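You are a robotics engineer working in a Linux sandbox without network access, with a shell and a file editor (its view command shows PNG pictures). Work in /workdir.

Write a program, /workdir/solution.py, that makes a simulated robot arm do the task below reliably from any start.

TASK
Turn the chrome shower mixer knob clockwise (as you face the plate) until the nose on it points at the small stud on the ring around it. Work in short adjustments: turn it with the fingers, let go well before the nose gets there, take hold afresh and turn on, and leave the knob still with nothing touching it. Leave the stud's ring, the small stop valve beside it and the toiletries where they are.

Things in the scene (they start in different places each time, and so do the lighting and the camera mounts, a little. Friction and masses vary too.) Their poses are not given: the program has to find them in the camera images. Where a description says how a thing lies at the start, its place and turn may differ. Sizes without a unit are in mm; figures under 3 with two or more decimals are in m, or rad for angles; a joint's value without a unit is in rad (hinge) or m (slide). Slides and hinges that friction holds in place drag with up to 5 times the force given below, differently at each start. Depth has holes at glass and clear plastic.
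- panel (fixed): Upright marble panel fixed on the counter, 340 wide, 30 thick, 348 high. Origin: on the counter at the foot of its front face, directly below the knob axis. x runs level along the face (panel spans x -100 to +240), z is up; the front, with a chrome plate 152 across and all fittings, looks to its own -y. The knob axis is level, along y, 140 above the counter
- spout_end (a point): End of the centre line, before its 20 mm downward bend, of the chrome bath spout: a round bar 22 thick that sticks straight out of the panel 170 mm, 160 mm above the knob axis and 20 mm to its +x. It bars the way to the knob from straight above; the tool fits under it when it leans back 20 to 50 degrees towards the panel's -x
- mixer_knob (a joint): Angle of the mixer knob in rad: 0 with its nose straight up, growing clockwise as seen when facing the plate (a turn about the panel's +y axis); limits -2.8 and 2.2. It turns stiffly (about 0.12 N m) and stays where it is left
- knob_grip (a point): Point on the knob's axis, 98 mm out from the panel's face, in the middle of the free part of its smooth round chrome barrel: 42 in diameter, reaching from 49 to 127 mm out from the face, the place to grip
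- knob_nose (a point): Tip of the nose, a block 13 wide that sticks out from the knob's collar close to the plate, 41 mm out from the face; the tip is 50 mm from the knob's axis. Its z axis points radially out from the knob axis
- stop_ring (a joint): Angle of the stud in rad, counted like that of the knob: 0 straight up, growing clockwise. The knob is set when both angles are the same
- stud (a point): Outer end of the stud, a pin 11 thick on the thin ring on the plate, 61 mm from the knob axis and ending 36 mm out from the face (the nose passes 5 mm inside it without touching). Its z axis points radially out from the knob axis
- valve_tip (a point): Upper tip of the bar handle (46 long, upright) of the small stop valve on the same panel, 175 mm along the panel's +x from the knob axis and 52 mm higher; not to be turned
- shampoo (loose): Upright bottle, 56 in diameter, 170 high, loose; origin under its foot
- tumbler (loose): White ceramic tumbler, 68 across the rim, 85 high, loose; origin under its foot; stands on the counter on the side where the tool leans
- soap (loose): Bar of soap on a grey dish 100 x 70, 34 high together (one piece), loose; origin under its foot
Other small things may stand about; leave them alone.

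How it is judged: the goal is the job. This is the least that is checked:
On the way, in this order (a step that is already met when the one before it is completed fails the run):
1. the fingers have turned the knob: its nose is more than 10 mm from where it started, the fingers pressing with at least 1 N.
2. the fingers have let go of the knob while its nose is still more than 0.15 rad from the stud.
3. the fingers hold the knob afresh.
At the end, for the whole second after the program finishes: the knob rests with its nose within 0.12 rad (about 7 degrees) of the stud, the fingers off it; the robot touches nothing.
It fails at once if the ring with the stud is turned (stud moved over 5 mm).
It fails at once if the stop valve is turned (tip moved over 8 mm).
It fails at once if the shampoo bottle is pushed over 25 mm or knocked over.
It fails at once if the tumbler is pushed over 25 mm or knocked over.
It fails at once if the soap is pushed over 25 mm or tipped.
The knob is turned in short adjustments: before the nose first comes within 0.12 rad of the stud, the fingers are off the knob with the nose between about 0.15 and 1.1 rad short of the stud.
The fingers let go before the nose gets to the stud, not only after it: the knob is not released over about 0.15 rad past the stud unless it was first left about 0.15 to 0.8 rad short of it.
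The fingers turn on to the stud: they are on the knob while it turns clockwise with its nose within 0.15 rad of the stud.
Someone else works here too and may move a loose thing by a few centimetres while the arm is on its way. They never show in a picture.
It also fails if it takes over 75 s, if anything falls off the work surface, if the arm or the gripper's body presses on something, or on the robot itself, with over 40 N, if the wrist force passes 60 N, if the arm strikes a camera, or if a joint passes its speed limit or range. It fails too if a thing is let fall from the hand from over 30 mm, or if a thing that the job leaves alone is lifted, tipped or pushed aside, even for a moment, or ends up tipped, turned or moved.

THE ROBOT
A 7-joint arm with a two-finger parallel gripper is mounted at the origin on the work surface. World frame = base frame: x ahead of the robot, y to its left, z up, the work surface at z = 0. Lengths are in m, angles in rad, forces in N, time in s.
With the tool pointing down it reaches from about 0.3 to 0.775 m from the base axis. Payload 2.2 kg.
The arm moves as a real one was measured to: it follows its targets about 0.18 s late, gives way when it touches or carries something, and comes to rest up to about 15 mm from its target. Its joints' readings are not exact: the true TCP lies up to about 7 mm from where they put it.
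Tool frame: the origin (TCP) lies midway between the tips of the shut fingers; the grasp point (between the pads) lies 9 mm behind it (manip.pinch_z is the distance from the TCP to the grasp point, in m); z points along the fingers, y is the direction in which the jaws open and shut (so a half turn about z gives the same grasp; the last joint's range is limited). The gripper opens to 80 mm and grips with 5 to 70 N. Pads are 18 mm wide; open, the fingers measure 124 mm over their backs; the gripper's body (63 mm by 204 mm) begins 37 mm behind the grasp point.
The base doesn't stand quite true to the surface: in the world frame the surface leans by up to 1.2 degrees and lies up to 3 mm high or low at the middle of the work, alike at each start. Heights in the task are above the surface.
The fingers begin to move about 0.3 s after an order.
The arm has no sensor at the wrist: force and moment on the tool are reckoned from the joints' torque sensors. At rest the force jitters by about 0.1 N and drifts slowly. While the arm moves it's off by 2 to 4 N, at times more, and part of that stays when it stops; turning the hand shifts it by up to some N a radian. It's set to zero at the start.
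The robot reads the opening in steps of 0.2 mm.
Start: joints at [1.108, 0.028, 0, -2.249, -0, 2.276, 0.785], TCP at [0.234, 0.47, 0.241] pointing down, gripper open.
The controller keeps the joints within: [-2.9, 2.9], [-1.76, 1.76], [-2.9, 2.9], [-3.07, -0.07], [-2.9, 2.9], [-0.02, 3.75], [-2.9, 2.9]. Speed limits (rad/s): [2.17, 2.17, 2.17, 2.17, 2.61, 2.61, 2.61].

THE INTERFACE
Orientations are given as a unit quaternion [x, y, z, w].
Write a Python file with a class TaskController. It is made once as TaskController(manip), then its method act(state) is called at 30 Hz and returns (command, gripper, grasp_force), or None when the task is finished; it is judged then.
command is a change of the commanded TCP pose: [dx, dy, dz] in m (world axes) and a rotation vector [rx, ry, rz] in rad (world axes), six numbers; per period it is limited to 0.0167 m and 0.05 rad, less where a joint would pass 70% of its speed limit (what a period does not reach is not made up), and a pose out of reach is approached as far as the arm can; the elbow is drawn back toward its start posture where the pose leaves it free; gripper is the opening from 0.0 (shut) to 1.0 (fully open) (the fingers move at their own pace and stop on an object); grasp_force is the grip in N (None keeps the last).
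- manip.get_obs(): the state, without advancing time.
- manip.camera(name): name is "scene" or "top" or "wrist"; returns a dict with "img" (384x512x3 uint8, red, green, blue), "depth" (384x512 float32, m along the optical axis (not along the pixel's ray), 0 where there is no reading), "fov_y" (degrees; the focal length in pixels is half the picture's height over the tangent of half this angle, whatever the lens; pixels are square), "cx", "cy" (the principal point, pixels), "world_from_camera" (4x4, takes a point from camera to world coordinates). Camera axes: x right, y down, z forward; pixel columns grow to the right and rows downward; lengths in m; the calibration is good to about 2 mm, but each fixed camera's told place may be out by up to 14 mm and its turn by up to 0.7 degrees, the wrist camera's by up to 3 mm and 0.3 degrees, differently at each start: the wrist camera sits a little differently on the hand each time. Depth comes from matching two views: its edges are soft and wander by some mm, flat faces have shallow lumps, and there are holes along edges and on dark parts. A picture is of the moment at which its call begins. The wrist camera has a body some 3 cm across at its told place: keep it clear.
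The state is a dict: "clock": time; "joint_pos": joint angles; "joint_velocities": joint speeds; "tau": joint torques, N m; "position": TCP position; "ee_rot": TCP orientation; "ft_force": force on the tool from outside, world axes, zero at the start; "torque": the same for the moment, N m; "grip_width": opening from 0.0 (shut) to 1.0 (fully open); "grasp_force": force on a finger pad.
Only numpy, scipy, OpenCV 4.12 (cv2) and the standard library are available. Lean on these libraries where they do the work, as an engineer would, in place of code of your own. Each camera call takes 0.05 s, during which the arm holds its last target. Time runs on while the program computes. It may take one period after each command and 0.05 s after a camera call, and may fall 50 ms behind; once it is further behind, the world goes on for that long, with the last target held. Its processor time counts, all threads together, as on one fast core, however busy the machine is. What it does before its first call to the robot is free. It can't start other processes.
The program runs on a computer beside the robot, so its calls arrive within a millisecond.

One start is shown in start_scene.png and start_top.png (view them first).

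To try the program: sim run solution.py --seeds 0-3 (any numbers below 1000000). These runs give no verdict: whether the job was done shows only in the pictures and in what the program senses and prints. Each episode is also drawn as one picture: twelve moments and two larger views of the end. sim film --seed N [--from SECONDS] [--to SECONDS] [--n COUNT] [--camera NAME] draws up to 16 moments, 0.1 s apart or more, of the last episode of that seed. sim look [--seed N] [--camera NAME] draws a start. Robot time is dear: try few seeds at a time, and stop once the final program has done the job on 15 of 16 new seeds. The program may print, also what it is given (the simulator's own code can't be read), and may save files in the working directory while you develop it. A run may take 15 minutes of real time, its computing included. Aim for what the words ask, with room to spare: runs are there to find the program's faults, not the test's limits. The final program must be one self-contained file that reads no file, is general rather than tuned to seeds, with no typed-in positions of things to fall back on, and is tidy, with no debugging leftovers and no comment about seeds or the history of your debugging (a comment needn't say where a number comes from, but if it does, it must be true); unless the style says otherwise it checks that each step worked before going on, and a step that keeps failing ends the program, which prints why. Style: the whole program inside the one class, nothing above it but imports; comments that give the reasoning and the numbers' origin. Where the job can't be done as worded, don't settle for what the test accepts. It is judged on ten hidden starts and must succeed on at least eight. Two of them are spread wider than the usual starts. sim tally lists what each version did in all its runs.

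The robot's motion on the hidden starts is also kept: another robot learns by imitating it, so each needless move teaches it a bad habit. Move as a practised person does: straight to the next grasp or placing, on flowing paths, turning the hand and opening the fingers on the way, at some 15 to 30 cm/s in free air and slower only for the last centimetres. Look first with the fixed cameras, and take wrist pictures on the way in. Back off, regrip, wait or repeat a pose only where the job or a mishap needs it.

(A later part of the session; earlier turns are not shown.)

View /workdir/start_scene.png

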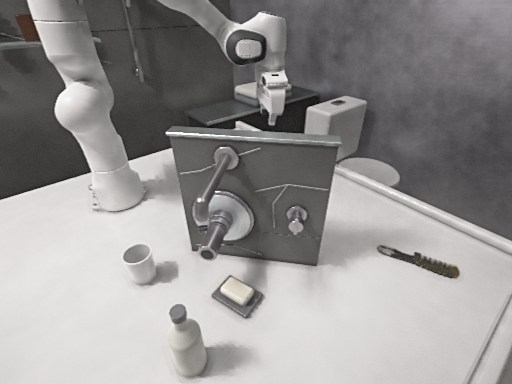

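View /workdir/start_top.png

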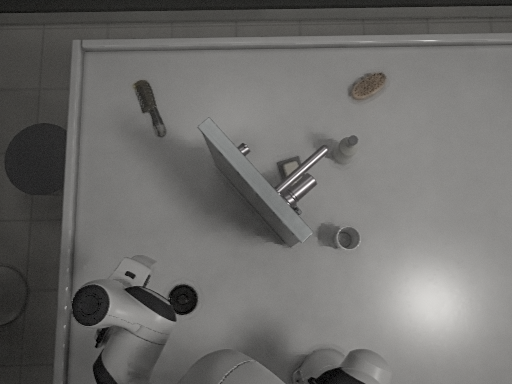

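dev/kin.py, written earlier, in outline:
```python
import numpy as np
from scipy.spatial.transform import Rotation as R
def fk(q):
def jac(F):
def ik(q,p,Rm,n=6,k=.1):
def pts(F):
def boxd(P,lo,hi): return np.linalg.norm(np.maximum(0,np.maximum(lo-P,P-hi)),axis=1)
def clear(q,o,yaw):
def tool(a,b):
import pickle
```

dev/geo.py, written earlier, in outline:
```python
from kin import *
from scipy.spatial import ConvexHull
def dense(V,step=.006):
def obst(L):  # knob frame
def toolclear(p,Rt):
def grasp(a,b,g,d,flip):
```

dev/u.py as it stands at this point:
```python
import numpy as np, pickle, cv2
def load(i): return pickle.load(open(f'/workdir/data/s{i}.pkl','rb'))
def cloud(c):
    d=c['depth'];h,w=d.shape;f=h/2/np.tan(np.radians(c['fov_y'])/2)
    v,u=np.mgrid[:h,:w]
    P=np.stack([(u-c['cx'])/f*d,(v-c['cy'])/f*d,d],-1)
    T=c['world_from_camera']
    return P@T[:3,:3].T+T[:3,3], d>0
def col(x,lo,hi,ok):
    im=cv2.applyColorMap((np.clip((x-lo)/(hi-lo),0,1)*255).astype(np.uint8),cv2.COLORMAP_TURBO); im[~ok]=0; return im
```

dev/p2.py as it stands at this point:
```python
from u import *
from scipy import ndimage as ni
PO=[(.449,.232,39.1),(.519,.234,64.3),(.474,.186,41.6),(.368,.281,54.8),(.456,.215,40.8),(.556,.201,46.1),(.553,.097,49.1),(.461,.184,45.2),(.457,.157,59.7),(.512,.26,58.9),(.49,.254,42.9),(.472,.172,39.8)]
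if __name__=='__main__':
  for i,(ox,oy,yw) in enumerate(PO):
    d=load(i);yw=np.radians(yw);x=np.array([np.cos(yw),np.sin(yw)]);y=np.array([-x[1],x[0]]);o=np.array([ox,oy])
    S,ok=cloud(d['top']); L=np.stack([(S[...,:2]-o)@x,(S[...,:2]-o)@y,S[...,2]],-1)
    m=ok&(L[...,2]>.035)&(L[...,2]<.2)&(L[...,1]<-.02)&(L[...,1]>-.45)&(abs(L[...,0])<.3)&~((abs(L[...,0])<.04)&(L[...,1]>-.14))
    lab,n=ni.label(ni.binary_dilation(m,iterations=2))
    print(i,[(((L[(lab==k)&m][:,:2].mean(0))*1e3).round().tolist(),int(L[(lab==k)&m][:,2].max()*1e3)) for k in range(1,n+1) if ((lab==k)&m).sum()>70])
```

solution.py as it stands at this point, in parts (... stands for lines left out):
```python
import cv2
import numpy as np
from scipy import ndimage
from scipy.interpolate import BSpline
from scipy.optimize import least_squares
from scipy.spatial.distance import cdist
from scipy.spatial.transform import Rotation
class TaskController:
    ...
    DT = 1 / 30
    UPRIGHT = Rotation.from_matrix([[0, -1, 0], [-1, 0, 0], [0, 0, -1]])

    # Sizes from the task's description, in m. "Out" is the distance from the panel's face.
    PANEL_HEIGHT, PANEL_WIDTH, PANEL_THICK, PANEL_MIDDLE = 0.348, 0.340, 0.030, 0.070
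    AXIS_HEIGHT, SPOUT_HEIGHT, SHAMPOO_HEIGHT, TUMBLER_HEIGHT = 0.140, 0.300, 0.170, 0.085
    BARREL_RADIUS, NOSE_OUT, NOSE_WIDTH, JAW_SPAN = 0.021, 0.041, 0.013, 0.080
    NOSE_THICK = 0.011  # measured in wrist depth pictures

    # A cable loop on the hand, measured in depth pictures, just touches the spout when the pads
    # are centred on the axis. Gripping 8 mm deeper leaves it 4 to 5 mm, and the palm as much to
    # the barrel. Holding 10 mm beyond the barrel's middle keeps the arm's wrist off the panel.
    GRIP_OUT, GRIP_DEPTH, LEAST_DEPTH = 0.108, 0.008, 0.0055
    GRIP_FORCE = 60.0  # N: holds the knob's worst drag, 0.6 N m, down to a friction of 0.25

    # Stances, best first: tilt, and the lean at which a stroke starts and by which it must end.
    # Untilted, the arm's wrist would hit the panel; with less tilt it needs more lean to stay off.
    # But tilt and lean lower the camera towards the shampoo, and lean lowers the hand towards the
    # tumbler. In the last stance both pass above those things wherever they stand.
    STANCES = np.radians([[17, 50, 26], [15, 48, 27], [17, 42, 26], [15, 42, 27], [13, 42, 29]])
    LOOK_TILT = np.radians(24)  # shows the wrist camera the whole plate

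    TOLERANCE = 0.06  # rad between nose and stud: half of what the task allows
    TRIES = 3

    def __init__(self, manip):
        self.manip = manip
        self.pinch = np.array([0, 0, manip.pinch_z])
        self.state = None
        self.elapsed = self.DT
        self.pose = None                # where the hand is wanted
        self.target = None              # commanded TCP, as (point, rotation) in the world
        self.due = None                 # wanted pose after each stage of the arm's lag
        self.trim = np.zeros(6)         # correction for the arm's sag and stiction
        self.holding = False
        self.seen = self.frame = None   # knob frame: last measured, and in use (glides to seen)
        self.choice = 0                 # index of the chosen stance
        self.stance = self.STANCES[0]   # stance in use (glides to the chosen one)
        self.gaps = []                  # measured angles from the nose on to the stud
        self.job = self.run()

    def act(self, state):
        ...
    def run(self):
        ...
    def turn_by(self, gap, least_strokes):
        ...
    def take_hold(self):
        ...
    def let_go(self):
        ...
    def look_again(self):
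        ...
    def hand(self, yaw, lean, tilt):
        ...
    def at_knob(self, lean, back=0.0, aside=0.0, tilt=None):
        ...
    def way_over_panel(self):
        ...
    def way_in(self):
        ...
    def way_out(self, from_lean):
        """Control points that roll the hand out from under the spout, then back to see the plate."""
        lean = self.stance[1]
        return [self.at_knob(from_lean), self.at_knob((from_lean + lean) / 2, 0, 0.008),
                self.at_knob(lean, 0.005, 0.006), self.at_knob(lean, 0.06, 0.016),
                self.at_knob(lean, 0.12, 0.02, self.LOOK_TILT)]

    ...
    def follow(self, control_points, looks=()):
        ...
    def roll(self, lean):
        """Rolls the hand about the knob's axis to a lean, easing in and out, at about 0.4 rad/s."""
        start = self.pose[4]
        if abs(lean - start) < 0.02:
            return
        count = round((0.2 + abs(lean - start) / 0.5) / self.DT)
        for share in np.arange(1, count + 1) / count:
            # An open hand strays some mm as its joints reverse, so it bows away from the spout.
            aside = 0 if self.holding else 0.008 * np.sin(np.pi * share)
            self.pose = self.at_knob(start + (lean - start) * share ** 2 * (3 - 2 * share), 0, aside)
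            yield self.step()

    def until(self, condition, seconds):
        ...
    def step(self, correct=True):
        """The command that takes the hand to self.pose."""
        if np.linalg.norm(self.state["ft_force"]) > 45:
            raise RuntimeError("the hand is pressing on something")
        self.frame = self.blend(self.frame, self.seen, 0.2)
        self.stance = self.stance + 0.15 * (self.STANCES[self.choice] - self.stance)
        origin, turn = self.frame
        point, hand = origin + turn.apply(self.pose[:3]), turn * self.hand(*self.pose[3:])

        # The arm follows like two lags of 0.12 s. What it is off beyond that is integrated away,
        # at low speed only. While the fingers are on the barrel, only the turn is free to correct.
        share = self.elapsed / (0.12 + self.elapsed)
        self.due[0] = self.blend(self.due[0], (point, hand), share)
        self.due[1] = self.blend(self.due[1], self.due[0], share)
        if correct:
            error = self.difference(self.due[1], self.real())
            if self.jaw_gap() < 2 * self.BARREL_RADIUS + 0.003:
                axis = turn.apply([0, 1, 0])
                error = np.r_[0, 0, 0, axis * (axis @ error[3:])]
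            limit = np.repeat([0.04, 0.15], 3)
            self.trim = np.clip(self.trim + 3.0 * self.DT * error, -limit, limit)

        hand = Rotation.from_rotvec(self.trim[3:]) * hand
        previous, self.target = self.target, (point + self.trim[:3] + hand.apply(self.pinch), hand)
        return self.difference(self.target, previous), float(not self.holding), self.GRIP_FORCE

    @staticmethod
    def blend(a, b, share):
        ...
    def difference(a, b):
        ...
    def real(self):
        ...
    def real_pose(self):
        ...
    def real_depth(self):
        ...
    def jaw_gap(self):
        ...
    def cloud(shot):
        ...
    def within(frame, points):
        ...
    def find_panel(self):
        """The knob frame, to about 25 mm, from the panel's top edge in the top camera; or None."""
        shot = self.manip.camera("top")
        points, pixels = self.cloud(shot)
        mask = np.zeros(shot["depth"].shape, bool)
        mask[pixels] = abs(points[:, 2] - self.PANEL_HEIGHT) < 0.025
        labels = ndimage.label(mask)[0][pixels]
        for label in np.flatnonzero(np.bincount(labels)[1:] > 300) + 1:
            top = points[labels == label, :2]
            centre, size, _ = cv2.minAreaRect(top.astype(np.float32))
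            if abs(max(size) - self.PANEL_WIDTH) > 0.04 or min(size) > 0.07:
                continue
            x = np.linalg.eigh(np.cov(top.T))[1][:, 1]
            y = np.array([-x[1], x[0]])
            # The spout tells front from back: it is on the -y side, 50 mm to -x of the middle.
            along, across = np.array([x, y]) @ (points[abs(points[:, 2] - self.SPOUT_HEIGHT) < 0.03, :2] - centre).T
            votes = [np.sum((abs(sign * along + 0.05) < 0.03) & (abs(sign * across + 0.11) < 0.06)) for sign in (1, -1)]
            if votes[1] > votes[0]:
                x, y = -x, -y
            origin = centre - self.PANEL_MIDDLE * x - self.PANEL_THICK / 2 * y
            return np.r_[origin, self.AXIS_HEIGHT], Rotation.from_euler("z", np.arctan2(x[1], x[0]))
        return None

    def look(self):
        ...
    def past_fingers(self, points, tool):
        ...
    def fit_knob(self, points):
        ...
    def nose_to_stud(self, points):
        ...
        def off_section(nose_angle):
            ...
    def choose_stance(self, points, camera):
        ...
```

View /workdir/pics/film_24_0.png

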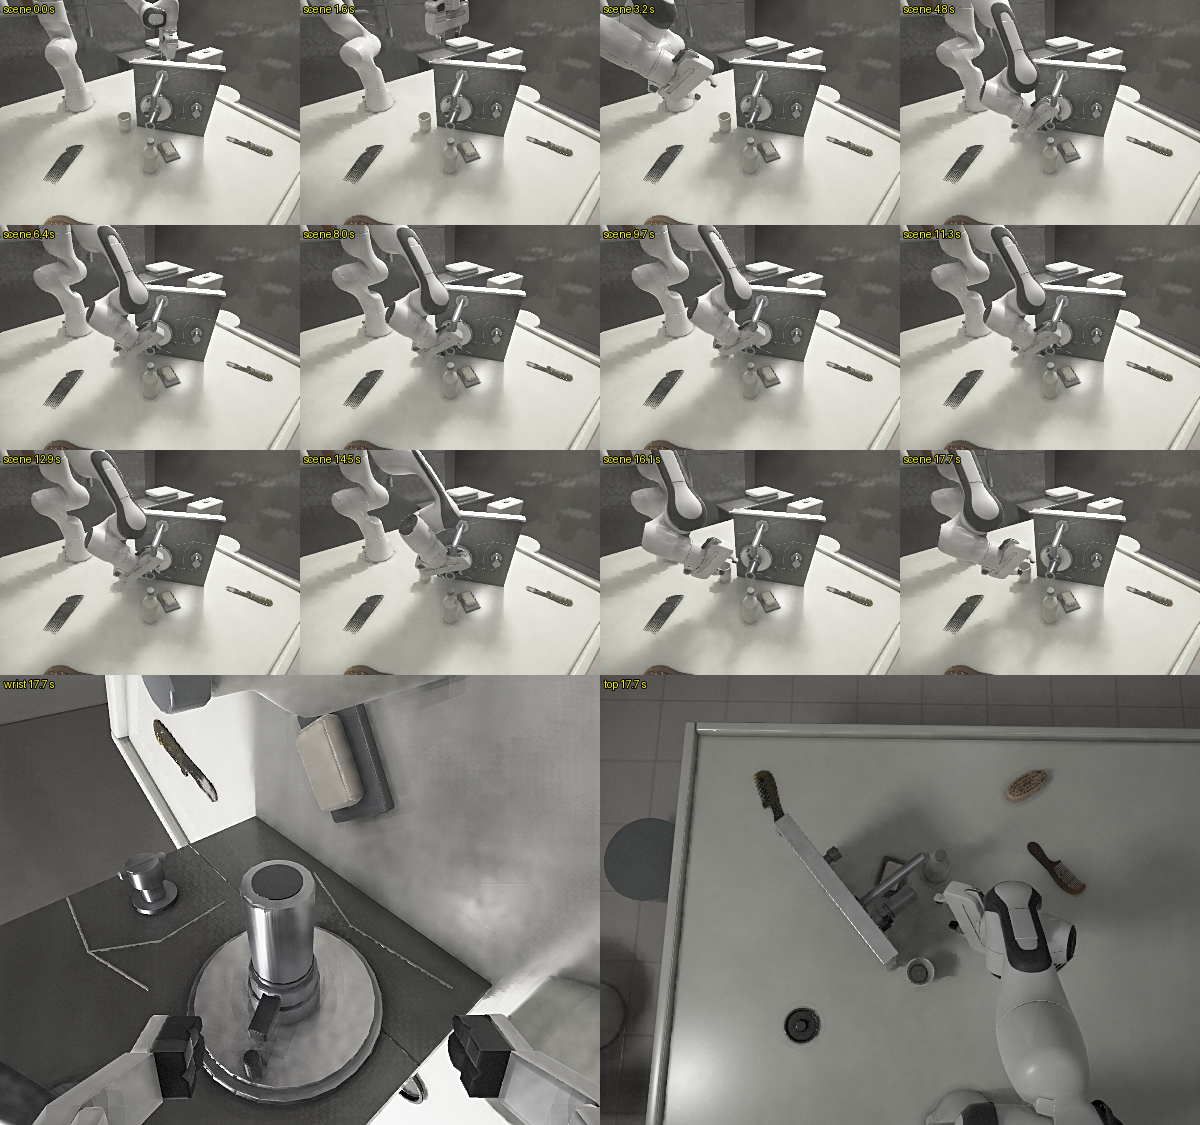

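```bash
cd /workdir; python3 - <<'E'
s=open('solution.py').read()
a=s.index("        if correct:\n");b=s.index("        hand = Rotation.from_rotvec(self.trim[3:])")
s=s[:a]+'''        before, self.error = self.error, self.difference(self.due[1], self.real())
        change = 0.7 * (self.error - before) + 5.0 * self.DT * self.error
        if self.jaw_gap() < 2 * self.BARREL_RADIUS + 0.003:
            axis = turn.apply([0, 1, 0])
            change = np.r_[0, 0, 0, axis * (axis @ change[3:])]
        if correct:
            limit = np.repeat([0.04, 0.15], 3)
            self.trim = np.clip(self.trim + change, -limit, limit)

'''+s[b:]
s=s.replace("        self.trim = np.zeros(6)  ","        self.error = np.zeros(6)        # how far the hand is off that\n        self.trim = np.zeros(6)  ")
s=s.replace("lean) / 2, 0, 0.008),\n                self.at_knob(lean, 0.005, 0.006), self.at_knob(lean, 0.06, 0.016)","lean) / 2, 0, 0.008),\n                self.at_knob(lean, 0.003), self.at_knob(lean, 0.06, 0.010)")
s=s.replace("0.008 * np.sin(np.pi * share)","0.007 * np.sin(np.pi * share ** 0.7)")
open('solution.py','w').write(s)
E
cp dev/log.py dev/logg.py; cat >> dev/logg.py <<'E'
    def take_hold(s):
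        yield from super().take_hold()
        s.manip.get_obs();s.manip.camera('wrist')
    def let_go(s):
        s.manip.get_obs();s.manip.camera('wrist')
        yield from super().let_go()
E
cat > dev/gd.py <<'E'
import sys;sys.path.insert(0,'..')
from kin import *
from solution import TaskController as TC
from scipy.optimize import least_squares
class M: pinch_z=.0088
for h in sys.argv[1].split(','):
  D=rd(h);lg=D['log'];ref=[l for l in lg if l['hold']][0];T=TC(M());s=''
  for n,t,c,st in D['pics']:
    if n!='wrist': continue
    tool=st['position'],R.from_quat(st['ee_rot']);P=T.cloud(c)[0];x,y,z=T.within(tool,P).T;w=st['grip_width']*.04;rear=z+.0176
    pads=[rear[(abs(x)<.004)&(abs(sd*y-w-.006)<.003)&(abs(rear)<.005)] for sd in(1,-1)];err=np.mean([np.median(p) for p in pads])
    if st['grasp_force']<5: s+=' open(%.1f)'%(err*1e3);continue
    P=P-tool[1].apply([0,0,err]);L=(P-ref['o'])@ref['R'];m=(abs(y)<.016)&(-L[:,1]>.085)&(-L[:,1]<.122)&(np.hypot(L[:,0],L[:,2])<.03);B=L[m][:,[0,2]]
    f=least_squares(lambda c:np.hypot(*(B-c).T)-.021,[0,0],loss='soft_l1',f_scale=.001,x_scale=.01)
    T.state=st;T.seen=ref['o'],R.from_matrix(ref['R']);g=T.real_pose();a=g[4];ed=np.array([np.sin(a),-np.cos(a)]);el=np.array([np.cos(a),np.sin(a)])
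    s+='\n   t%.1f a%.0f err%.1f w%.1f  fk depth %.1f  seen depth %.1f lat %.1f'%(t,np.degrees(a),err*1e3,w*2e3,g[[0,2]]@ed*1e3,(g[[0,2]]-f.x)@ed*1e3,(g[[0,2]]-f.x)@el*1e3)
  print(h,s)
E
sim run dev/logg.py --seeds 0-1 | tee out.txt; cd dev; H=$(grep ' log ' ../out.txt | awk '{print $2}' | paste -sd,); python3 gd.py $H; python3 an.py $H 0;  python3 an.py 57182 3 4 9.5
```

```text
seed 0: ran (17.53 s)
  peaks (forces smoothed over 0.04 s; joint_speed as a share of its limit): {'wrist_N': 10.23, 'joint_speed': 0.6}
  printed:
    log 57182
    look 2.98 True [1.218] 0 [447.1 223.9 136.7]
    look 3.27 True [1.21] 0 [445.1 225.3 136.6]
    look 3.48 True [1.218] 0 [443.5 226.4 136.3]
    look 3.90 True [1.202] 0 [441.7 227.8 137.5]
    look 16.18 True [-0.003] 0 [441.4 227.6 136.9]
    Knob set: the nose is -0.003 rad from the stud.
seed 1: ran (20.97 s)
  peaks (forces smoothed over 0.04 s; joint_speed as a share of its limit): {'wrist_N': 6.68, 'joint_speed': 0.37}
  printed:
    log 54412
    look 3.02 True [1.556] 0 [532.8 213.4 137.5]
    look 3.30 True [1.559] 0 [531.6 214.7 137.6]
    look 3.52 True [1.543] 0 [530.9 215.7 138.2]
    look 3.93 True [1.544] 0 [530.9 217.  139.5]
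    look 19.62 True [0.001] 0 [531.3 217.3 138.4]
    Knob set: the nose is +0.001 rad from the stud.
seed 0 drawn, picture: /workdir/pics/film_26_0.png
seed 1 drawn, picture: /workdir/pics/film_26_1.png
2 run
57182  open(-0.9) open(-1.0) open(-1.1) open(-1.0)
   t5.8 a50 err-1.0 w40.5  fk depth 9.5  seen depth 6.8 lat -0.5
   t6.8 a30 err-1.0 w40.5  fk depth 8.3  seen depth 4.1 lat -0.2
   t9.1 a50 err-1.0 w41.0  fk depth 6.8  seen depth 5.5 lat -0.2
   t10.1 a30 err-0.9 w41.0  fk depth 5.7  seen depth 5.0 lat -0.6
   t12.3 a50 err-1.1 w40.7  fk depth 8.4  seen depth 6.6 lat -0.5
   t13.8 a27 err-1.0 w40.7  fk depth 7.1  seen depth 5.2 lat -1.7 open(-1.0)
54412  open(-0.8) open(-0.8) open(-0.8) open(-0.9)
   t6.0 a50 err-1.2 w40.3  fk depth 9.7  seen depth 6.0 lat -1.3
   t7.0 a31 err-1.0 w40.3  fk depth 9.3  seen depth 6.0 lat -0.9
   t9.2 a50 err-1.3 w40.7  fk depth 8.6  seen depth 4.9 lat -0.9
   t10.3 a31 err-1.0 w40.7  fk depth 8.0  seen depth 4.5 lat -0.1
   t12.5 a50 err-1.2 w40.7  fk depth 8.6  seen depth 4.9 lat -1.1
   t13.5 a30 err-1.1 w40.7  fk depth 7.9  seen depth 4.2 lat 0.0
   t15.8 a50 err-1.0 w40.7  fk depth 8.9  seen depth 5.3 lat -0.8
   t17.3 a27 err-1.1 w40.7  fk depth 8.1  seen depth 5.2 lat -1.0 open(-0.9)
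57182 o [0.442 0.228 0.138] yaw 40 maxdt 0.083 maxF 18 maxtrim [0.014 0.01  0.012 0.028 0.038 0.023]
   [5.8s d9.4 l1.8 a50.3 ..7.2s d8.1 l3.5 a28.1 [9.0s d6.8 l1.9 a50.2 ..10.5s d5.4 l3.5 a27.7 [12.2s d8.3 l-0.0 a49.9 ..14.2s d7.0 l3.6 a26.2
   ['cam-z -10.3@5.5', 'hand-tumb 0.0@4.8', 'hand-barrel 1.1@5.5', 'hand-spout 1.7@10.1', 'finger-barrel 9.3@14.9', 'l5hub-panel 19.2@14.4', 'l6-panel 21.6@10.8']
54412 o [0.531 0.217 0.14 ] yaw 64 maxdt 0.083 maxF 18 maxtrim [0.01  0.013 0.008 0.039 0.033 0.026]
   [6.0s d9.7 l-0.1 a49.8 ..7.4s d9.1 l0.5 a28.6 [9.2s d8.6 l0.2 a49.8 ..10.7s d7.8 l0.7 a28.5 [12.4s d8.6 l-0.0 a49.7 ..13.9s d7.8 l0.8 a28.1 [15.7s d8.9 l-0.4 a49.7 ..17.6s d8.1 l0.8 a26.7
   ['cam-z -10.4@8.2', 'hand-tumb 0.0@4.7', 'hand-barrel 1.1@5.3', 'hand-spout 3.2@18.1', 'finger-barrel 7.2@18.4', 'l5hub-panel 13.7@17.9', 'l6-panel 17.2@10.8']
4.05   w80.0 F 0.0 dep/lat/out [-60.2  -9.4 128.3] want 50.0 ang [-1.2 48.8 18.7] f [ 9.  3. -4.] sp 24.7 ba 74.7 trim [ -0. -11.   3.] [-0.6 -0.8  0.2]
4.15   w80.0 F 0.0 dep/lat/out [-44.9  -8.6 125. ] want 50.0 ang [-0.2 48.6 18. ] f [ 9.  1. -4.] sp 20.2 ba 59.1 trim [ -1. -12.   3.] [-0.5 -1.6 -0.2]
4.25   w80.0 F 0.0 dep/lat/out [-33.1  -8.1 123. ] want 50.0 ang [-0.2 49.  17.8] f [12.  1. -6.] sp 19.5 ba 47.3 trim [ -1. -10.   3.] [-0.6 -1.9 -0.3]
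4.35   w80.0 F 0.0 dep/lat/out [-24.   -7.9 121.3] want 50.0 ang [-0.4 49.5 17.7] f [11.  6. -5.] sp 19.8 ba 38.2 trim [ 1. -8.  4.] [-0.8 -1.8 -0.1]
4.45   w80.0 F 0.0 dep/lat/out [-16.4  -6.6 118.4] want 50.0 ang [-0.4 49.9 17.6] f [12.  3. -6.] sp 19.6 ba 30.1 trim [ 3. -7.  4.] [-0.9 -1.6 -0. ]
4.55   w80.0 F 0.0 dep/lat/out [ -9.5  -3.4 114.2] want 50.0 ang [-0.4 50.3 17.8] f [10.  2. -6.] sp 18.7 ba 22.2 trim [ 4. -7.  2.] [-1.2 -1.3 -0.3]
4.65   w80.0 F 0.0 dep/lat/out [ -3.1  -0.4 111. ] want 50.0 ang [-0.2 50.4 17.7] f [10.  4. -6.] sp 18.2 ba 15.2 trim [ 3. -8.  0.] [-1.4 -1.  -0.5]
4.75   w80.0 F 0.0 dep/lat/out [  2.1   0.5 109.7] want 50.0 ang [ 0.  50.1 17.3] f [11.  3. -6.] sp 18.1 ba 9.9 trim [ 2. -8.  0.] [-1.4 -1.1 -0.6]
4.85   w80.0 F 0.0 dep/lat/out [  4.9  -0.4 109.4] want 50.0 ang [ 0.1 49.9 17. ] f [11.  3. -6.] sp 18.9 ba 7.2 trim [ 2. -7.  1.] [-1.3 -1.3 -0.6]
4.95   w80.0 F 0.0 dep/lat/out [  5.8  -1.7 109.9] want 50.0 ang [ 0.  49.8 17. ] f [10.  3. -5.] sp 19.6 ba 6.6 trim [ 3. -6.  2.] [-1.3 -1.4 -0.6]
5.05 H w80.0 F 0.0 dep/lat/out [  6.2  -2.4 110.8] want 50.0 ang [-0.1 49.9 17.1] f [10.  3. -6.] sp 19.7 ba 6.3 trim [ 5. -4.  2.] [-1.3 -1.4 -0.5]
5.15 H w80.0 F 0.0 dep/lat/out [  7.1  -2.2 110.9] want 50.0 ang [-0.1 50.  17.1] f [10.  3. -7.] sp 19.6 ba 5.5 trim [ 6. -3.  3.] [-1.4 -1.4 -0.5]
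5.25 H w80.0 F 0.0 dep/lat/out [  8.5  -1.5 109.8] want 50.0 ang [-0.  49.9 17. ] f [10.  3. -7.] sp 19.7 ba 4.0 trim [ 5. -3.  4.] [-1.4 -1.4 -0.5]
5.35 H w78.8 F 0.0 dep/lat/out [  9.9  -0.9 108.3] want 50.0 ang [ 0.1 49.8 17. ] f [10.  2. -5.] sp 19.9 ba 2.3 trim [ 4. -3.  5.] [-1.3 -1.6 -0.6]
5.45 H w70.8 F 0.0 dep/lat/out [ 10.8  -0.9 107.6] want 50.0 ang [ 0.1 49.8 17. ] f [11.  2. -6.] sp 20.2 ba 1.2 trim [ 3. -4.  7.] [-1.3 -1.7 -0.6]
5.55 H w61.1 F 0.0 dep/lat/out [ 10.7  -1.1 108.2] want 50.0 ang [-0.  49.8 17. ] f [11.  2. -6.] sp 20.1 ba 1.6 trim [ 2. -3.  8.] [-1.3 -1.8 -0.6]
5.65 H w51.2 F 0.0 dep/lat/out [  9.9  -0.6 109.5] want 50.0 ang [-0.2 50.  17. ] f [10.  3. -6.] sp 19.2 ba 2.6 trim [ 2. -2.  9.] [-1.3 -1.7 -0.4]
5.75 H w41.2 F 5.9 dep/lat/out [  9.4   1.8 110.2] want 50.0 ang [-0.3 50.3 17. ] f [12.  2. -1.] sp 17.3 ba 3.2 trim [ 1. -1.  9.] [-1.3 -1.3 -0.3]
5.90 H w40.5 F60.0 dep/lat/out [  9.4   1.8 110.2] want 49.4 ang [-0.3 50.2 16.8] f [12.  3. -2.] sp 17.3 ba 3.2 trim [ 1. -1.  9.] [-1.3 -1.2 -0.3]
6.00 H w40.5 F60.0 dep/lat/out [  9.4   1.8 110.2] want 47.6 ang [-0.3 50.2 16.8] f [12.  2. -2.] sp 17.4 ba 3.2 trim [ 1. -1.  9.] [-1.3 -0.8 -0.3]
6.10 H w40.5 F60.0 dep/lat/out [  9.4   1.8 110.3] want 45.0 ang [ 0.  49.8 16.3] f [11.  2.  0.] sp 17.2 ba 3.3 trim [ 1. -1.  9.] [-1.3  0.2 -0.3]
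6.20 H w40.5 F60.0 dep/lat/out [  9.3   1.9 110.5] want 41.9 ang [ 0.1 48.4 16.2] f [14.  1. -0.] sp 15.5 ba 3.4 trim [ 1. -1.  9.] [-1.3  0.9 -0.3]
6.30 H w40.5 F60.0 dep/lat/out [  9.2   2.1 110.7] want 38.5 ang [ 0.2 45.4 16.2] f [13.  2.  0.] sp 11.6 ba 3.5 trim [ 1. -1.  9.] [-1.3  0.7 -0.3]
6.40 H w40.5 F60.0 dep/lat/out [  9.    2.4 111. ] want 35.1 ang [ 0.2 41.9 16.2] f [14.  2. -1.] sp 8.0 ba 3.7 trim [ 1. -1.  9.] [-1.3 -0.  -0.3]
6.50 H w40.5 F60.0 dep/lat/out [  8.8   2.7 111.2] want 32.0 ang [ 0.2 38.6 16.2] f [13.  3. -2.] sp 6.2 ba 3.9 trim [ 1. -1.  9.] [-1.3 -0.6 -0.3]
6.60 H w40.5 F60.0 dep/lat/out [  8.7   2.9 111.4] want 29.5 ang [ 0.2 35.8 16.2] f [14.  2. -1.] sp 5.1 ba 4.2 trim [ 1. -1.  9.] [-1.3 -0.9 -0.3]
6.70 H w40.5 F60.0 dep/lat/out [  8.5   3.1 111.5] want 27.7 ang [ 0.2 33.1 16.1] f [13.  1.  2.] sp 4.2 ba 4.4 trim [ 1. -1.  9.] [-1.3 -1.  -0.3]
6.80 H w40.5 F60.0 dep/lat/out [  8.3   3.3 111.6] want 27.1 ang [ 0.2 30.9 16. ] f [13.  3.  2.] sp 3.4 ba 4.6 trim [ 1. -1.  9.] [-1.3 -1.2 -0.3]
6.95   w40.5 F60.0 dep/lat/out [  8.2   3.4 111.7] want 27.1 ang [ 0.1 28.9 15.9] f [12.  2. -1.] sp 4.5 ba 4.7 trim [ 1. -1.  9.] [-1.3 -1.2 -0.3]
7.05   w40.5 F60.0 dep/lat/out [  8.2   3.4 111.7] want 27.1 ang [ 0.  28.5 15.8] f [13.  3. -1.] sp 4.9 ba 4.7 trim [ 1. -1.  9.] [-1.3 -0.8 -0.3]
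7.15   w40.5 F60.0 dep/lat/out [  8.2   3.4 111.7] want 27.1 ang [ 0.  28.3 15.9] f [12.  2. -1.] sp 5.1 ba 4.7 trim [ 1. -1.  9.] [-1.3 -0.3 -0.3]
7.25   w44.1 F 0.0 dep/lat/out [  8.    3.5 111.6] want 27.1 ang [ 0.3 28.  15.8] f [11.  3. -2.] sp 5.5 ba 4.9 trim [ 1. -1.  9.] [-1.3 -0.  -0.3]
7.35   w52.9 F 0.0 dep/lat/out [  7.8   3.5 110.9] want 27.7 ang [ 0.6 27.5 15.7] f [12.  4. -3.] sp 6.0 ba 5.0 trim [-1. -0.  7.] [-0.7 -0.1 -0.6]
7.45   w62.8 F 0.0 dep/lat/out [  7.9   3.6 110.2] want 29.5 ang [ 0.6 27.4 15.9] f [13.  4. -2.] sp 6.4 ba 4.7 trim [-4.  0.  6.] [-0.3 -0.4 -0.6]
7.55   w72.7 F 0.0 dep/lat/out [  8.3   1.9 110.2] want 32.0 ang [-0.  27.5 16.4] f [11.  1. -2.] sp 6.8 ba 4.3 trim [-6.  1.  5.] [-0.2 -1.2 -0.3]
7.65   w79.0 F 0.0 dep/lat/out [  9.1  -1.2 109.9] want 35.1 ang [-0.8 29.  17. ] f [12.  2. -3.] sp 6.3 ba 3.4 trim [-7.  2.  5.] [-0.5 -1.8  0.4]
7.75   w79.8 F 0.0 dep/lat/out [  9.8  -5.3 109.7] want 38.5 ang [-1.  31.6 17.1] f [12.  2. -3.] sp 7.8 ba 2.9 trim [-6.  3.  7.] [-0.7 -1.8  0.9]
7.85   w80.0 F 0.0 dep/lat/out [  9.8  -8.5 109.2] want 41.9 ang [-0.7 34.7 17.1] f [12.  2. -4.] sp 11.4 ba 2.7 trim [-5.  3.  9.] [-0.7 -1.7  1.1]
7.95   w80.0 F 0.0 dep/lat/out [  9.1  -8.6 108.5] want 45.0 ang [-0.3 37.8 17.2] f [10.  4. -4.] sp 13.4 ba 3.0 trim [-3.  3. 10.] [-0.8 -1.5  0.9]
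8.05   w80.0 F 0.0 dep/lat/out [  8.1  -5.8 108.3] want 47.6 ang [-0.  41.  17.2] f [11.  2. -3.] sp 13.5 ba 3.9 trim [-4.  3. 10.] [-0.9 -1.2  0.7]
8.15   w80.0 F 0.0 dep/lat/out [  7.5  -2.7 108.5] want 49.4 ang [ 0.1 43.9 17.1] f [11.  3. -5.] sp 14.3 ba 4.3 trim [-5.  4.  8.] [-0.9 -0.9  0.5]
8.25   w80.0 F 0.0 dep/lat/out [  7.3  -1.4 108.5] want 50.0 ang [ 0.2 46.2 17. ] f [10.  4. -7.] sp 16.0 ba 4.6 trim [-6.  4.  7.] [-0.9 -0.7  0.4]
8.35 H w80.0 F 0.0 dep/lat/out [  6.9  -1.5 108.5] want 50.0 ang [ 0.3 47.7 16.8] f [10.  3. -7.] sp 17.9 ba 5.0 trim [-5.  4.  7.] [-0.7 -0.6  0.3]
8.45 H w80.0 F 0.0 dep/lat/out [  6.7  -1.5 108.6] want 50.0 ang [ 0.4 48.4 16.7] f [10.  3. -6.] sp 18.7 ba 5.1 trim [-4.  4.  7.] [-0.6 -1.   0.2]
8.55 H w80.0 F 0.0 dep/lat/out [  7.   -0.9 108. ] want 50.0 ang [ 0.5 48.7 16.7] f [10.  2. -5.] sp 18.8 ba 4.8 trim [-4.  4.  6.] [-0.5 -1.4  0.1]
8.65 H w76.6 F 0.0 dep/lat/out [  7.4   0.1 107. ] want 50.0 ang [ 0.4 49.  16.8] f [10.  3. -6.] sp 19.0 ba 4.3 trim [-4.  3.  6.] [-0.4 -1.7 -0. ]
8.75 H w67.7 F 0.0 dep/lat/out [  7.6   0.9 106.8] want 50.0 ang [ 0.2 49.4 16.9] f [10.  3. -5.] sp 18.9 ba 4.0 trim [-4.  2.  5.] [-0.4 -1.8 -0.1]
8.85 H w57.7 F 0.0 dep/lat/out [  7.3   1.  107.6] want 50.0 ang [ 0.1 49.7 16.9] f [10.  2. -5.] sp 18.7 ba 4.4 trim [-4.  3.  4.] [-0.4 -1.8 -0. ]
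8.95 H w47.8 F 0.0 dep/lat/out [  6.8   0.6 108.6] want 50.0 ang [ 0.1 49.9 16.9] f [10.  3. -6.] sp 18.6 ba 5.1 trim [-4.  3.  4.] [-0.4 -1.7 -0. ]
9.05 H w41.0 F60.0 dep/lat/out [  6.8   1.8 108.8] want 49.9 ang [-0.1 50.2 17.1] f [10.  3. -4.] sp 17.8 ba 5.2 trim [-4.  3.  4.] [-0.4 -1.5 -0. ]
9.20 H w41.0 F60.0 dep/lat/out [  6.8   1.9 108.7] want 48.9 ang [-0.2 50.2 17.1] f [13.  4. -4.] sp 17.8 ba 5.1 trim [-4.  3.  4.] [-0.4 -1.2 -0. ]
9.30 H w41.0 F60.0 dep/lat/out [  6.8   1.7 108.7] want 46.8 ang [-0.1 50.2 17.1] f [12.  1. -6.] sp 17.9 ba 5.1 trim [-4.  3.  4.] [-0.4 -0.5 -0. ]
9.40 H w41.0 F60.0 dep/lat/out [  6.8   1.7 108.8] want 43.9 ang [ 0.  49.8 16.7] f [13.  2. -4.] sp 17.7 ba 5.2 trim [-4.  3.  4.] [-0.4  0.8 -0. ]
57182 o [0.442 0.228 0.138] yaw 40 maxdt 0.083 maxF 18 maxtrim [0.014 0.01  0.012 0.028 0.038 0.023]
   [5.8s d9.4 l1.8 a50.3 ..7.2s d8.1 l3.5 a28.1 [9.0s d6.8 l1.9 a50.2 ..10.5s d5.4 l3.5 a27.7 [12.2s d8.3 l-0.0 a49.9 ..14.2s d7.0 l3.6 a26.2
   ['cam-z -10.3@5.5', 'hand-tumb 0.0@4.8', 'hand-barrel 1.1@5.5', 'hand-spout 1.7@10.1', 'finger-barrel 9.3@14.9', 'l5hub-panel 19.2@14.4', 'l6-panel 21.6@10.8']
```

```bash
cd /workdir; cp dev/log.py dev/e4.py; cat >> dev/e4.py <<'E'
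    def probe(s,a,sign):
        yield from s.roll(np.radians(a));yield from s.until(lambda:False,.6)
        Rm=s.real()[1];f0=Rm.inv().apply(s.state['ft_force']);out=[]
        for i in range(120):
            s.pose=s.at_knob(np.radians(a),sign*i*.00025);yield s.step()
            f=Rm.inv().apply(s.state['ft_force'])-f0;p=s.real_pose()
            if i%5==0: out.append('%.1f/%.0f'%(s.real_depth()*1e3,f[2]))
            if abs(f[2])>11: break
        print('probe',a,sign,'depth %.1f lat %.1f lean %.1f tilt %.1f out %.1f'%(s.real_depth()*1e3,(p[0]*np.cos(p[4])+p[2]*np.sin(p[4]))*1e3,*np.degrees(p[4:]),-p[1]*1e3),f.round(),*out)
        for j in range(i,-1,-5):
            s.pose=s.at_knob(np.radians(a),sign*j*.00025);yield s.step()
        s.pose=s.at_knob(np.radians(a));yield from s.until(lambda:False,.4)
    def turn_by(s,gap,least_strokes):
        yield from s.take_hold();p=s.real_pose();print('grip lat',(p[0]*np.cos(p[4])+p[2]*np.sin(p[4]))*1e3);yield from s.let_go()
        yield from s.probe(40,-1)
        yield from s.probe(28,1)
        raise RuntimeError('done')
E
sim run dev/e4.py --seeds 1-2
```

```text
seed 1: ran (15.72 s)
  peaks (forces smoothed over 0.04 s; joint_speed as a share of its limit): {'wrist_N': 15.16, 'joint_speed': 0.35}
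  printed:
    log 54412
    look 3.02 True [1.556] 0 [532.8 213.4 137.5]
    look 3.30 True [1.559] 0 [531.6 214.7 137.6]
    look 3.52 True [1.543] 0 [530.9 215.7 138.2]
    look 3.93 True [1.544] 0 [530.9 217.  139.5]
    grip lat -0.14143138726260743
    probe 40 -1 depth 11.2 lat 0.1 lean 40.0 tilt 16.8 out 107.7 [ -4.   1. -12.] 7.0/-0 8.8/-2 9.5/-1 8.9/-1 10.6/0 10.8/-3 10.9/-6 11.0/-8 11.2/-12
    probe 28 1 depth -4.2 lat -3.3 lean 27.7 tilt 17.4 out 111.7 [ 3.  3. 11.] 9.2/-0 8.2/1 7.3/1 7.1/1 6.8/1 6.1/1 3.8/1 0.9/-0 -0.1/1 -0.3/0 -1.1/-0 -1.7/2 -1.9/4 -2.5/5 -3.5/7 -4.1/10
    Stopped: done
seed 2: ran (15.62 s)
  peaks (forces smoothed over 0.04 s; joint_speed as a share of its limit): {'wrist_N': 13.6, 'joint_speed': 0.44}
  printed:
    log 01655
    look 3.08 True [1.248] 0 [464.1 178.2 134.1]
    look 3.37 True [1.257] 0 [462.  180.  134.8]
    look 3.62 True [1.244] 0 [460.8 181.8 135.9]
    look 4.00 True [1.234] 0 [460.6 183.  138.2]
    grip lat 1.626618661545015
    probe 40 -1 depth 10.9 lat -0.0 lean 40.0 tilt 16.9 out 107.7 [ -2.   2. -11.] 5.8/-2 8.0/0 8.5/0 8.4/-0 10.2/-1 10.7/-5 10.8/-7 10.9/-11
    probe 28 1 depth -5.7 lat -3.3 lean 27.6 tilt 17.3 out 111.8 [ 2.  4. 11.] 9.7/0 9.7/1 9.6/2 8.7/3 6.1/2 3.8/2 2.9/3 1.9/2 -0.1/2 -1.7/3 -2.4/3 -3.2/4 -3.7/3 -4.2/4 -4.7/7 -5.2/9 -5.7/11
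    Stopped: done
seed 1 drawn, picture: /workdir/pics/film_28_1.png
seed 2 drawn, picture: /workdir/pics/film_28_2.png
2 run
```

```bash
cd /workdir; python3 - <<'E'
s=open('solution.py').read()
a=s.index("    # A cable loop");b=s.index("    GRIP_FORCE =")
s=s[:a]+'''    # The grip's depth has a narrow window, found by touch: with the pads about centred on the axis
    # the cable loop on the hand meets the spout, and 11 mm deeper the palm meets the barrel. The
    # spout is the worse, so the grip is past the middle. Holding 10 mm further out than the
    # middle of the barrel's free part helps to keep the arm's wrist off the panel.
    GRIP_OUT, GRIP_DEPTH, LEAST_DEPTH = 0.108, 0.007, 0.004
'''+s[b:]
s=s.replace("[13, 42, 29]","[13, 42, 30]")
a=s.index("        mask = np.zeros(");b=s.index("            centre, size, _")
s=s[:a]+'''        high = abs(points[:, 2] - self.PANEL_HEIGHT) < 0.025
        mask = np.zeros(shot["depth"].shape, bool)
        mask[pixels] = high
        labels = ndimage.label(ndimage.binary_dilation(mask))[0][pixels] * high
        for label in np.flatnonzero(np.bincount(labels)[1:] > 300) + 1:
            top = points[labels == label]
            top = top[top[:, 2] > np.percentile(top[:, 2], 70) - 0.012, :2]  # sheds the spout
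'''+s[b:]
open('solution.py','w').write(s)
E
cd dev; cat > off.py <<'E'
import sys;sys.path.insert(0,'..')
from geo import *
from u import load
from p2 import PO
from solution import TaskController as TC
np.set_printoptions(suppress=True,linewidth=220)
class M:
    pinch_z=.0088
    def camera(s,n): return s.d[n]
if len(sys.argv)>1:
  for i in range(12):
    m=M();m.d=load(i);f=TC(m).find_panel();print(i,f[0].round(3),f[1].as_euler('ZYX',degrees=True)[0].round(1),PO[i])
  for dz in (-.018,.018):
    ok=[]
    for i in range(12):
        m=M();m.d=load(i);z=np.median(TC.cloud(m.d['top'])[0][:,2]);m.d['top']['world_from_camera'][2,3]+=dz-z;f=TC(m).find_panel();ok.append(None if f is None else round(float(f[1].as_euler('ZYX',degrees=True)[0])))
    print(dz,ok)
def run(o,yaw,ch):
    yaw=np.radians(yaw);T=TC(M());q=Q0.copy();T.choice=ch;T.stance=T.STANCES[ch]
    def st():
        F=fk(q)[7];T.state=dict(position=F[:3,3],ee_rot=R.from_matrix(F[:3,:3]).as_quat(),ft_force=np.zeros(3),grip_width=1,clock=0)
    st();T.target=T.state['position'],R.from_quat(T.state['ee_rot']);T.due=[T.real()]*2;T.seen=T.frame=np.r_[o,.14],R.from_euler('z',yaw);Rp=T.frame[1].as_matrix()
    ov=T.way_over_panel()
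    def job():
        yield from ((0,x) for x in T.follow(lambda:ov+T.way_in()))
        yield from ((1,x) for x in T.until(lambda:False,1))
        yield from ((1,x) for x in T.roll(T.stance[2]))
        yield from ((2,x) for x in T.follow(lambda:T.way_out(T.stance[2])))
    best={};vm=np.zeros(3);lim=9;n=0;q6=0
    for i,(ph,_) in enumerate(job()):
        T.trim[:]=0;p,Rt=T.frame[0]+Rp@T.pose[:3],Rp@T.hand(*T.pose[3:]).as_matrix();p=p+Rt[:,2]*.0088;q1=q.copy()
        for k in (.03,0):
            F=fk(q);J=jac(F);e=np.r_[p-F[7][:3,3],R.from_matrix(Rt@F[7][:3,:3].T).as_rotvec()];Ji=J.T@np.linalg.inv(J@J.T+1e-4*np.eye(6))
            q=np.clip(q+Ji@e-k*q[2]*(np.eye(7)-Ji@J)[2],LO,HI)
        st();vm[ph]=max(vm[ph],(abs(q-q1)*30/np.array([2.17]*4+[2.61]*3)).max());lim=min(lim,(q-LO).min(),(HI-q).min());n+=ph==0;q6=max(q6,q[5])
        if i%3: continue
        F=fk(q)[7];g=(F[:3,3]-.0088*F[:3,2]-T.frame[0])@Rp;c={k:v for k,v in toolclear(g,Rp.T@F[:3,:3]).items() if k[1] in('panel','spout')}
        c.update({k:v for k,v in clear(q,o,yaw).items() if k[0][:2] in('l4','l5','f1','f2') or k[0]=='l6'})
        z=0 if ph==0 and np.linalg.norm(g[[0,2]])>.15 else 1+ph
        for k,v in c.items():
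            if z not in best or v<best[z][0]: best[z]=(v,k)
    print(o,round(np.degrees(yaw)),ch,'T%.1f'%(n/30),'v',vm.round(2),'lim %.2f q6 %.2f'%(lim,q6),[f'{k[0]}-{k[1]} {v*1e3:.0f}' for v,k in best.values()])
for o,yaw in [((.449,.232),39),((.519,.234),64),((.368,.281),55),((.37,.28),38),((.37,.1),38),((.37,.1),66),((.4,.05),72),((.6,.3),72),((.62,.05),70),((.34,.3),30),((.6,.2),30),((.6,.32),30),((.33,.31),62),((.34,.06),32)]:
    run(o,yaw,0)
for o,yaw in [((.449,.232),39),((.56,.28),38),((.6,.3),30)]: run(o,yaw,4);run(o,yaw,3)
E
python3 off.py 1
```

```text
0 [0.444 0.23  0.14 ] 39.1 (0.449, 0.232, 39.1)
1 [0.519 0.232 0.14 ] 64.3 (0.519, 0.234, 64.3)
2 [0.471 0.185 0.14 ] 41.7 (0.474, 0.186, 41.6)
3 [0.365 0.278 0.14 ] 54.7 (0.368, 0.281, 54.8)
4 [0.456 0.215 0.14 ] 40.8 (0.456, 0.215, 40.8)
5 [0.555 0.2   0.14 ] 46.1 (0.556, 0.201, 46.1)
6 [0.548 0.099 0.14 ] 49.1 (0.553, 0.097, 49.1)
7 [0.46  0.183 0.14 ] 45.3 (0.461, 0.184, 45.2)
8 [0.452 0.155 0.14 ] 59.7 (0.457, 0.157, 59.7)
9 [0.507 0.259 0.14 ] 58.9 (0.512, 0.26, 58.9)
10 [0.489 0.255 0.14 ] 42.9 (0.49, 0.254, 42.9)
11 [0.472 0.173 0.14 ] 39.8 (0.472, 0.172, 39.8)
-0.018 [39, 64, 42, 55, 41, 46, 49, 45, 60, 59, 43, 40]
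0.018 [39, 64, 42, 55, 41, 46, 49, 45, 60, 59, 43, 40]
(0.449, 0.232) 39 0 T4.4 v [0.62 0.45 0.45] lim 0.51 q6 2.59 ['hand-spout 20', 'f1-panel 60', 'hand-spout 7', 'hand-spout 6']
(0.519, 0.234) 64 0 T4.4 v [0.35 0.29 0.27] lim 0.77 q6 2.27 ['hand-spout 20', 'f1-panel 57', 'hand-spout 7', 'hand-spout 6']
(0.368, 0.281) 55 0 T4.2 v [0.53 0.41 0.42] lim 0.51 q6 2.54 ['hand-spout 20', 'f1-panel 49', 'hand-spout 7', 'hand-spout 6']
(0.37, 0.28) 38 0 T4.2 v [1.16 0.61 2.07] lim 0.00 q6 3.75 ['hand-spout 20', 'f1-panel 52', 'l5hub-spout -3', 'l5hub-spout -3']
(0.37, 0.1) 38 0 T4.6 v [0.65 0.35 0.4 ] lim 0.31 q6 2.94 ['f1-panel 53', 'hand-spout 20', 'hand-spout 7', 'hand-spout 6']
(0.37, 0.1) 66 0 T4.6 v [0.57 0.28 0.29] lim 0.49 q6 2.29 ['f1-panel 48', 'hand-spout 20', 'hand-spout 7', 'hand-spout 6']
(0.4, 0.05) 72 0 T4.7 v [0.62 0.24 0.24] lim 0.49 q6 2.28 ['f1-panel 47', 'hand-spout 20', 'hand-spout 7', 'hand-spout 6']
(0.6, 0.3) 72 0 T4.4 v [0.46 0.23 0.22] lim 0.82 q6 2.27 ['hand-spout 20', 'f1-panel 61', 'hand-spout 7', 'hand-spout 6']
(0.62, 0.05) 70 0 T5.0 v [17.94  0.15  1.41] lim 0.00 q6 2.28 ['f1-panel 53', 'l5b-panel -40', 'l5b-panel -40', 'l5b-panel -40']
(0.34, 0.3) 30 0 T4.2 v [1.61 0.42 0.57] lim 0.00 q6 3.75 ['l5hub-panel 26', 'f1-panel 48', 'l5hub-panel 6', 'l5hub-panel 6']
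(0.6, 0.2) 30 0 T4.6 v [0.44 0.45 0.43] lim 0.82 q6 2.58 ['f1-panel 75', 'hand-spout 20', 'hand-spout 7', 'hand-spout 6']
(0.6, 0.32) 30 0 T4.4 v [0.53 0.54 0.52] lim 0.80 q6 2.71 ['f2-panel 76', 'hand-spout 20', 'hand-spout 7', 'hand-spout 6']
(0.33, 0.31) 62 0 T4.1 v [0.51 0.41 0.42] lim 0.50 q6 2.53 ['hand-spout 20', 'hand-panel 19', 'hand-spout 7', 'hand-spout 6']
(0.34, 0.06) 32 0 T4.7 v [0.49 0.4  0.54] lim 0.19 q6 3.02 ['f1-panel 53', 'hand-spout 20', 'hand-spout 7', 'hand-spout 6']
(0.449, 0.232) 39 4 T4.3 v [0.56 0.42 0.5 ] lim 0.53 q6 2.67 ['hand-spout 11', 'f1-panel 60', 'hand-spout 3', 'hand-spout 5']
(0.449, 0.232) 39 3 T4.3 v [0.54 0.43 0.48] lim 0.53 q6 2.63 ['hand-spout 11', 'f1-panel 60', 'hand-spout 6', 'hand-spout 5']
(0.56, 0.28) 38 4 T4.3 v [0.36 0.42 0.48] lim 0.82 q6 2.67 ['f1-panel 72', 'hand-spout 11', 'l5hub-panel 3', 'l5hub-panel 3']
(0.56, 0.28) 38 3 T4.3 v [0.36 0.42 0.44] lim 0.82 q6 2.62 ['f1-panel 72', 'hand-spout 11', 'hand-spout 6', 'hand-spout 5']
(0.6, 0.3) 30 4 T4.4 v [0.4  0.48 0.54] lim 0.82 q6 2.77 ['f2-spout 72', 'hand-spout 11', 'l5hub-panel -5', 'l5hub-panel -4']
(0.6, 0.3) 30 3 T4.4 v [0.4  0.47 0.49] lim 0.82 q6 2.73 ['f2-spout 72', 'hand-spout 11', 'l5hub-panel 0', 'l5hub-panel 1']
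```

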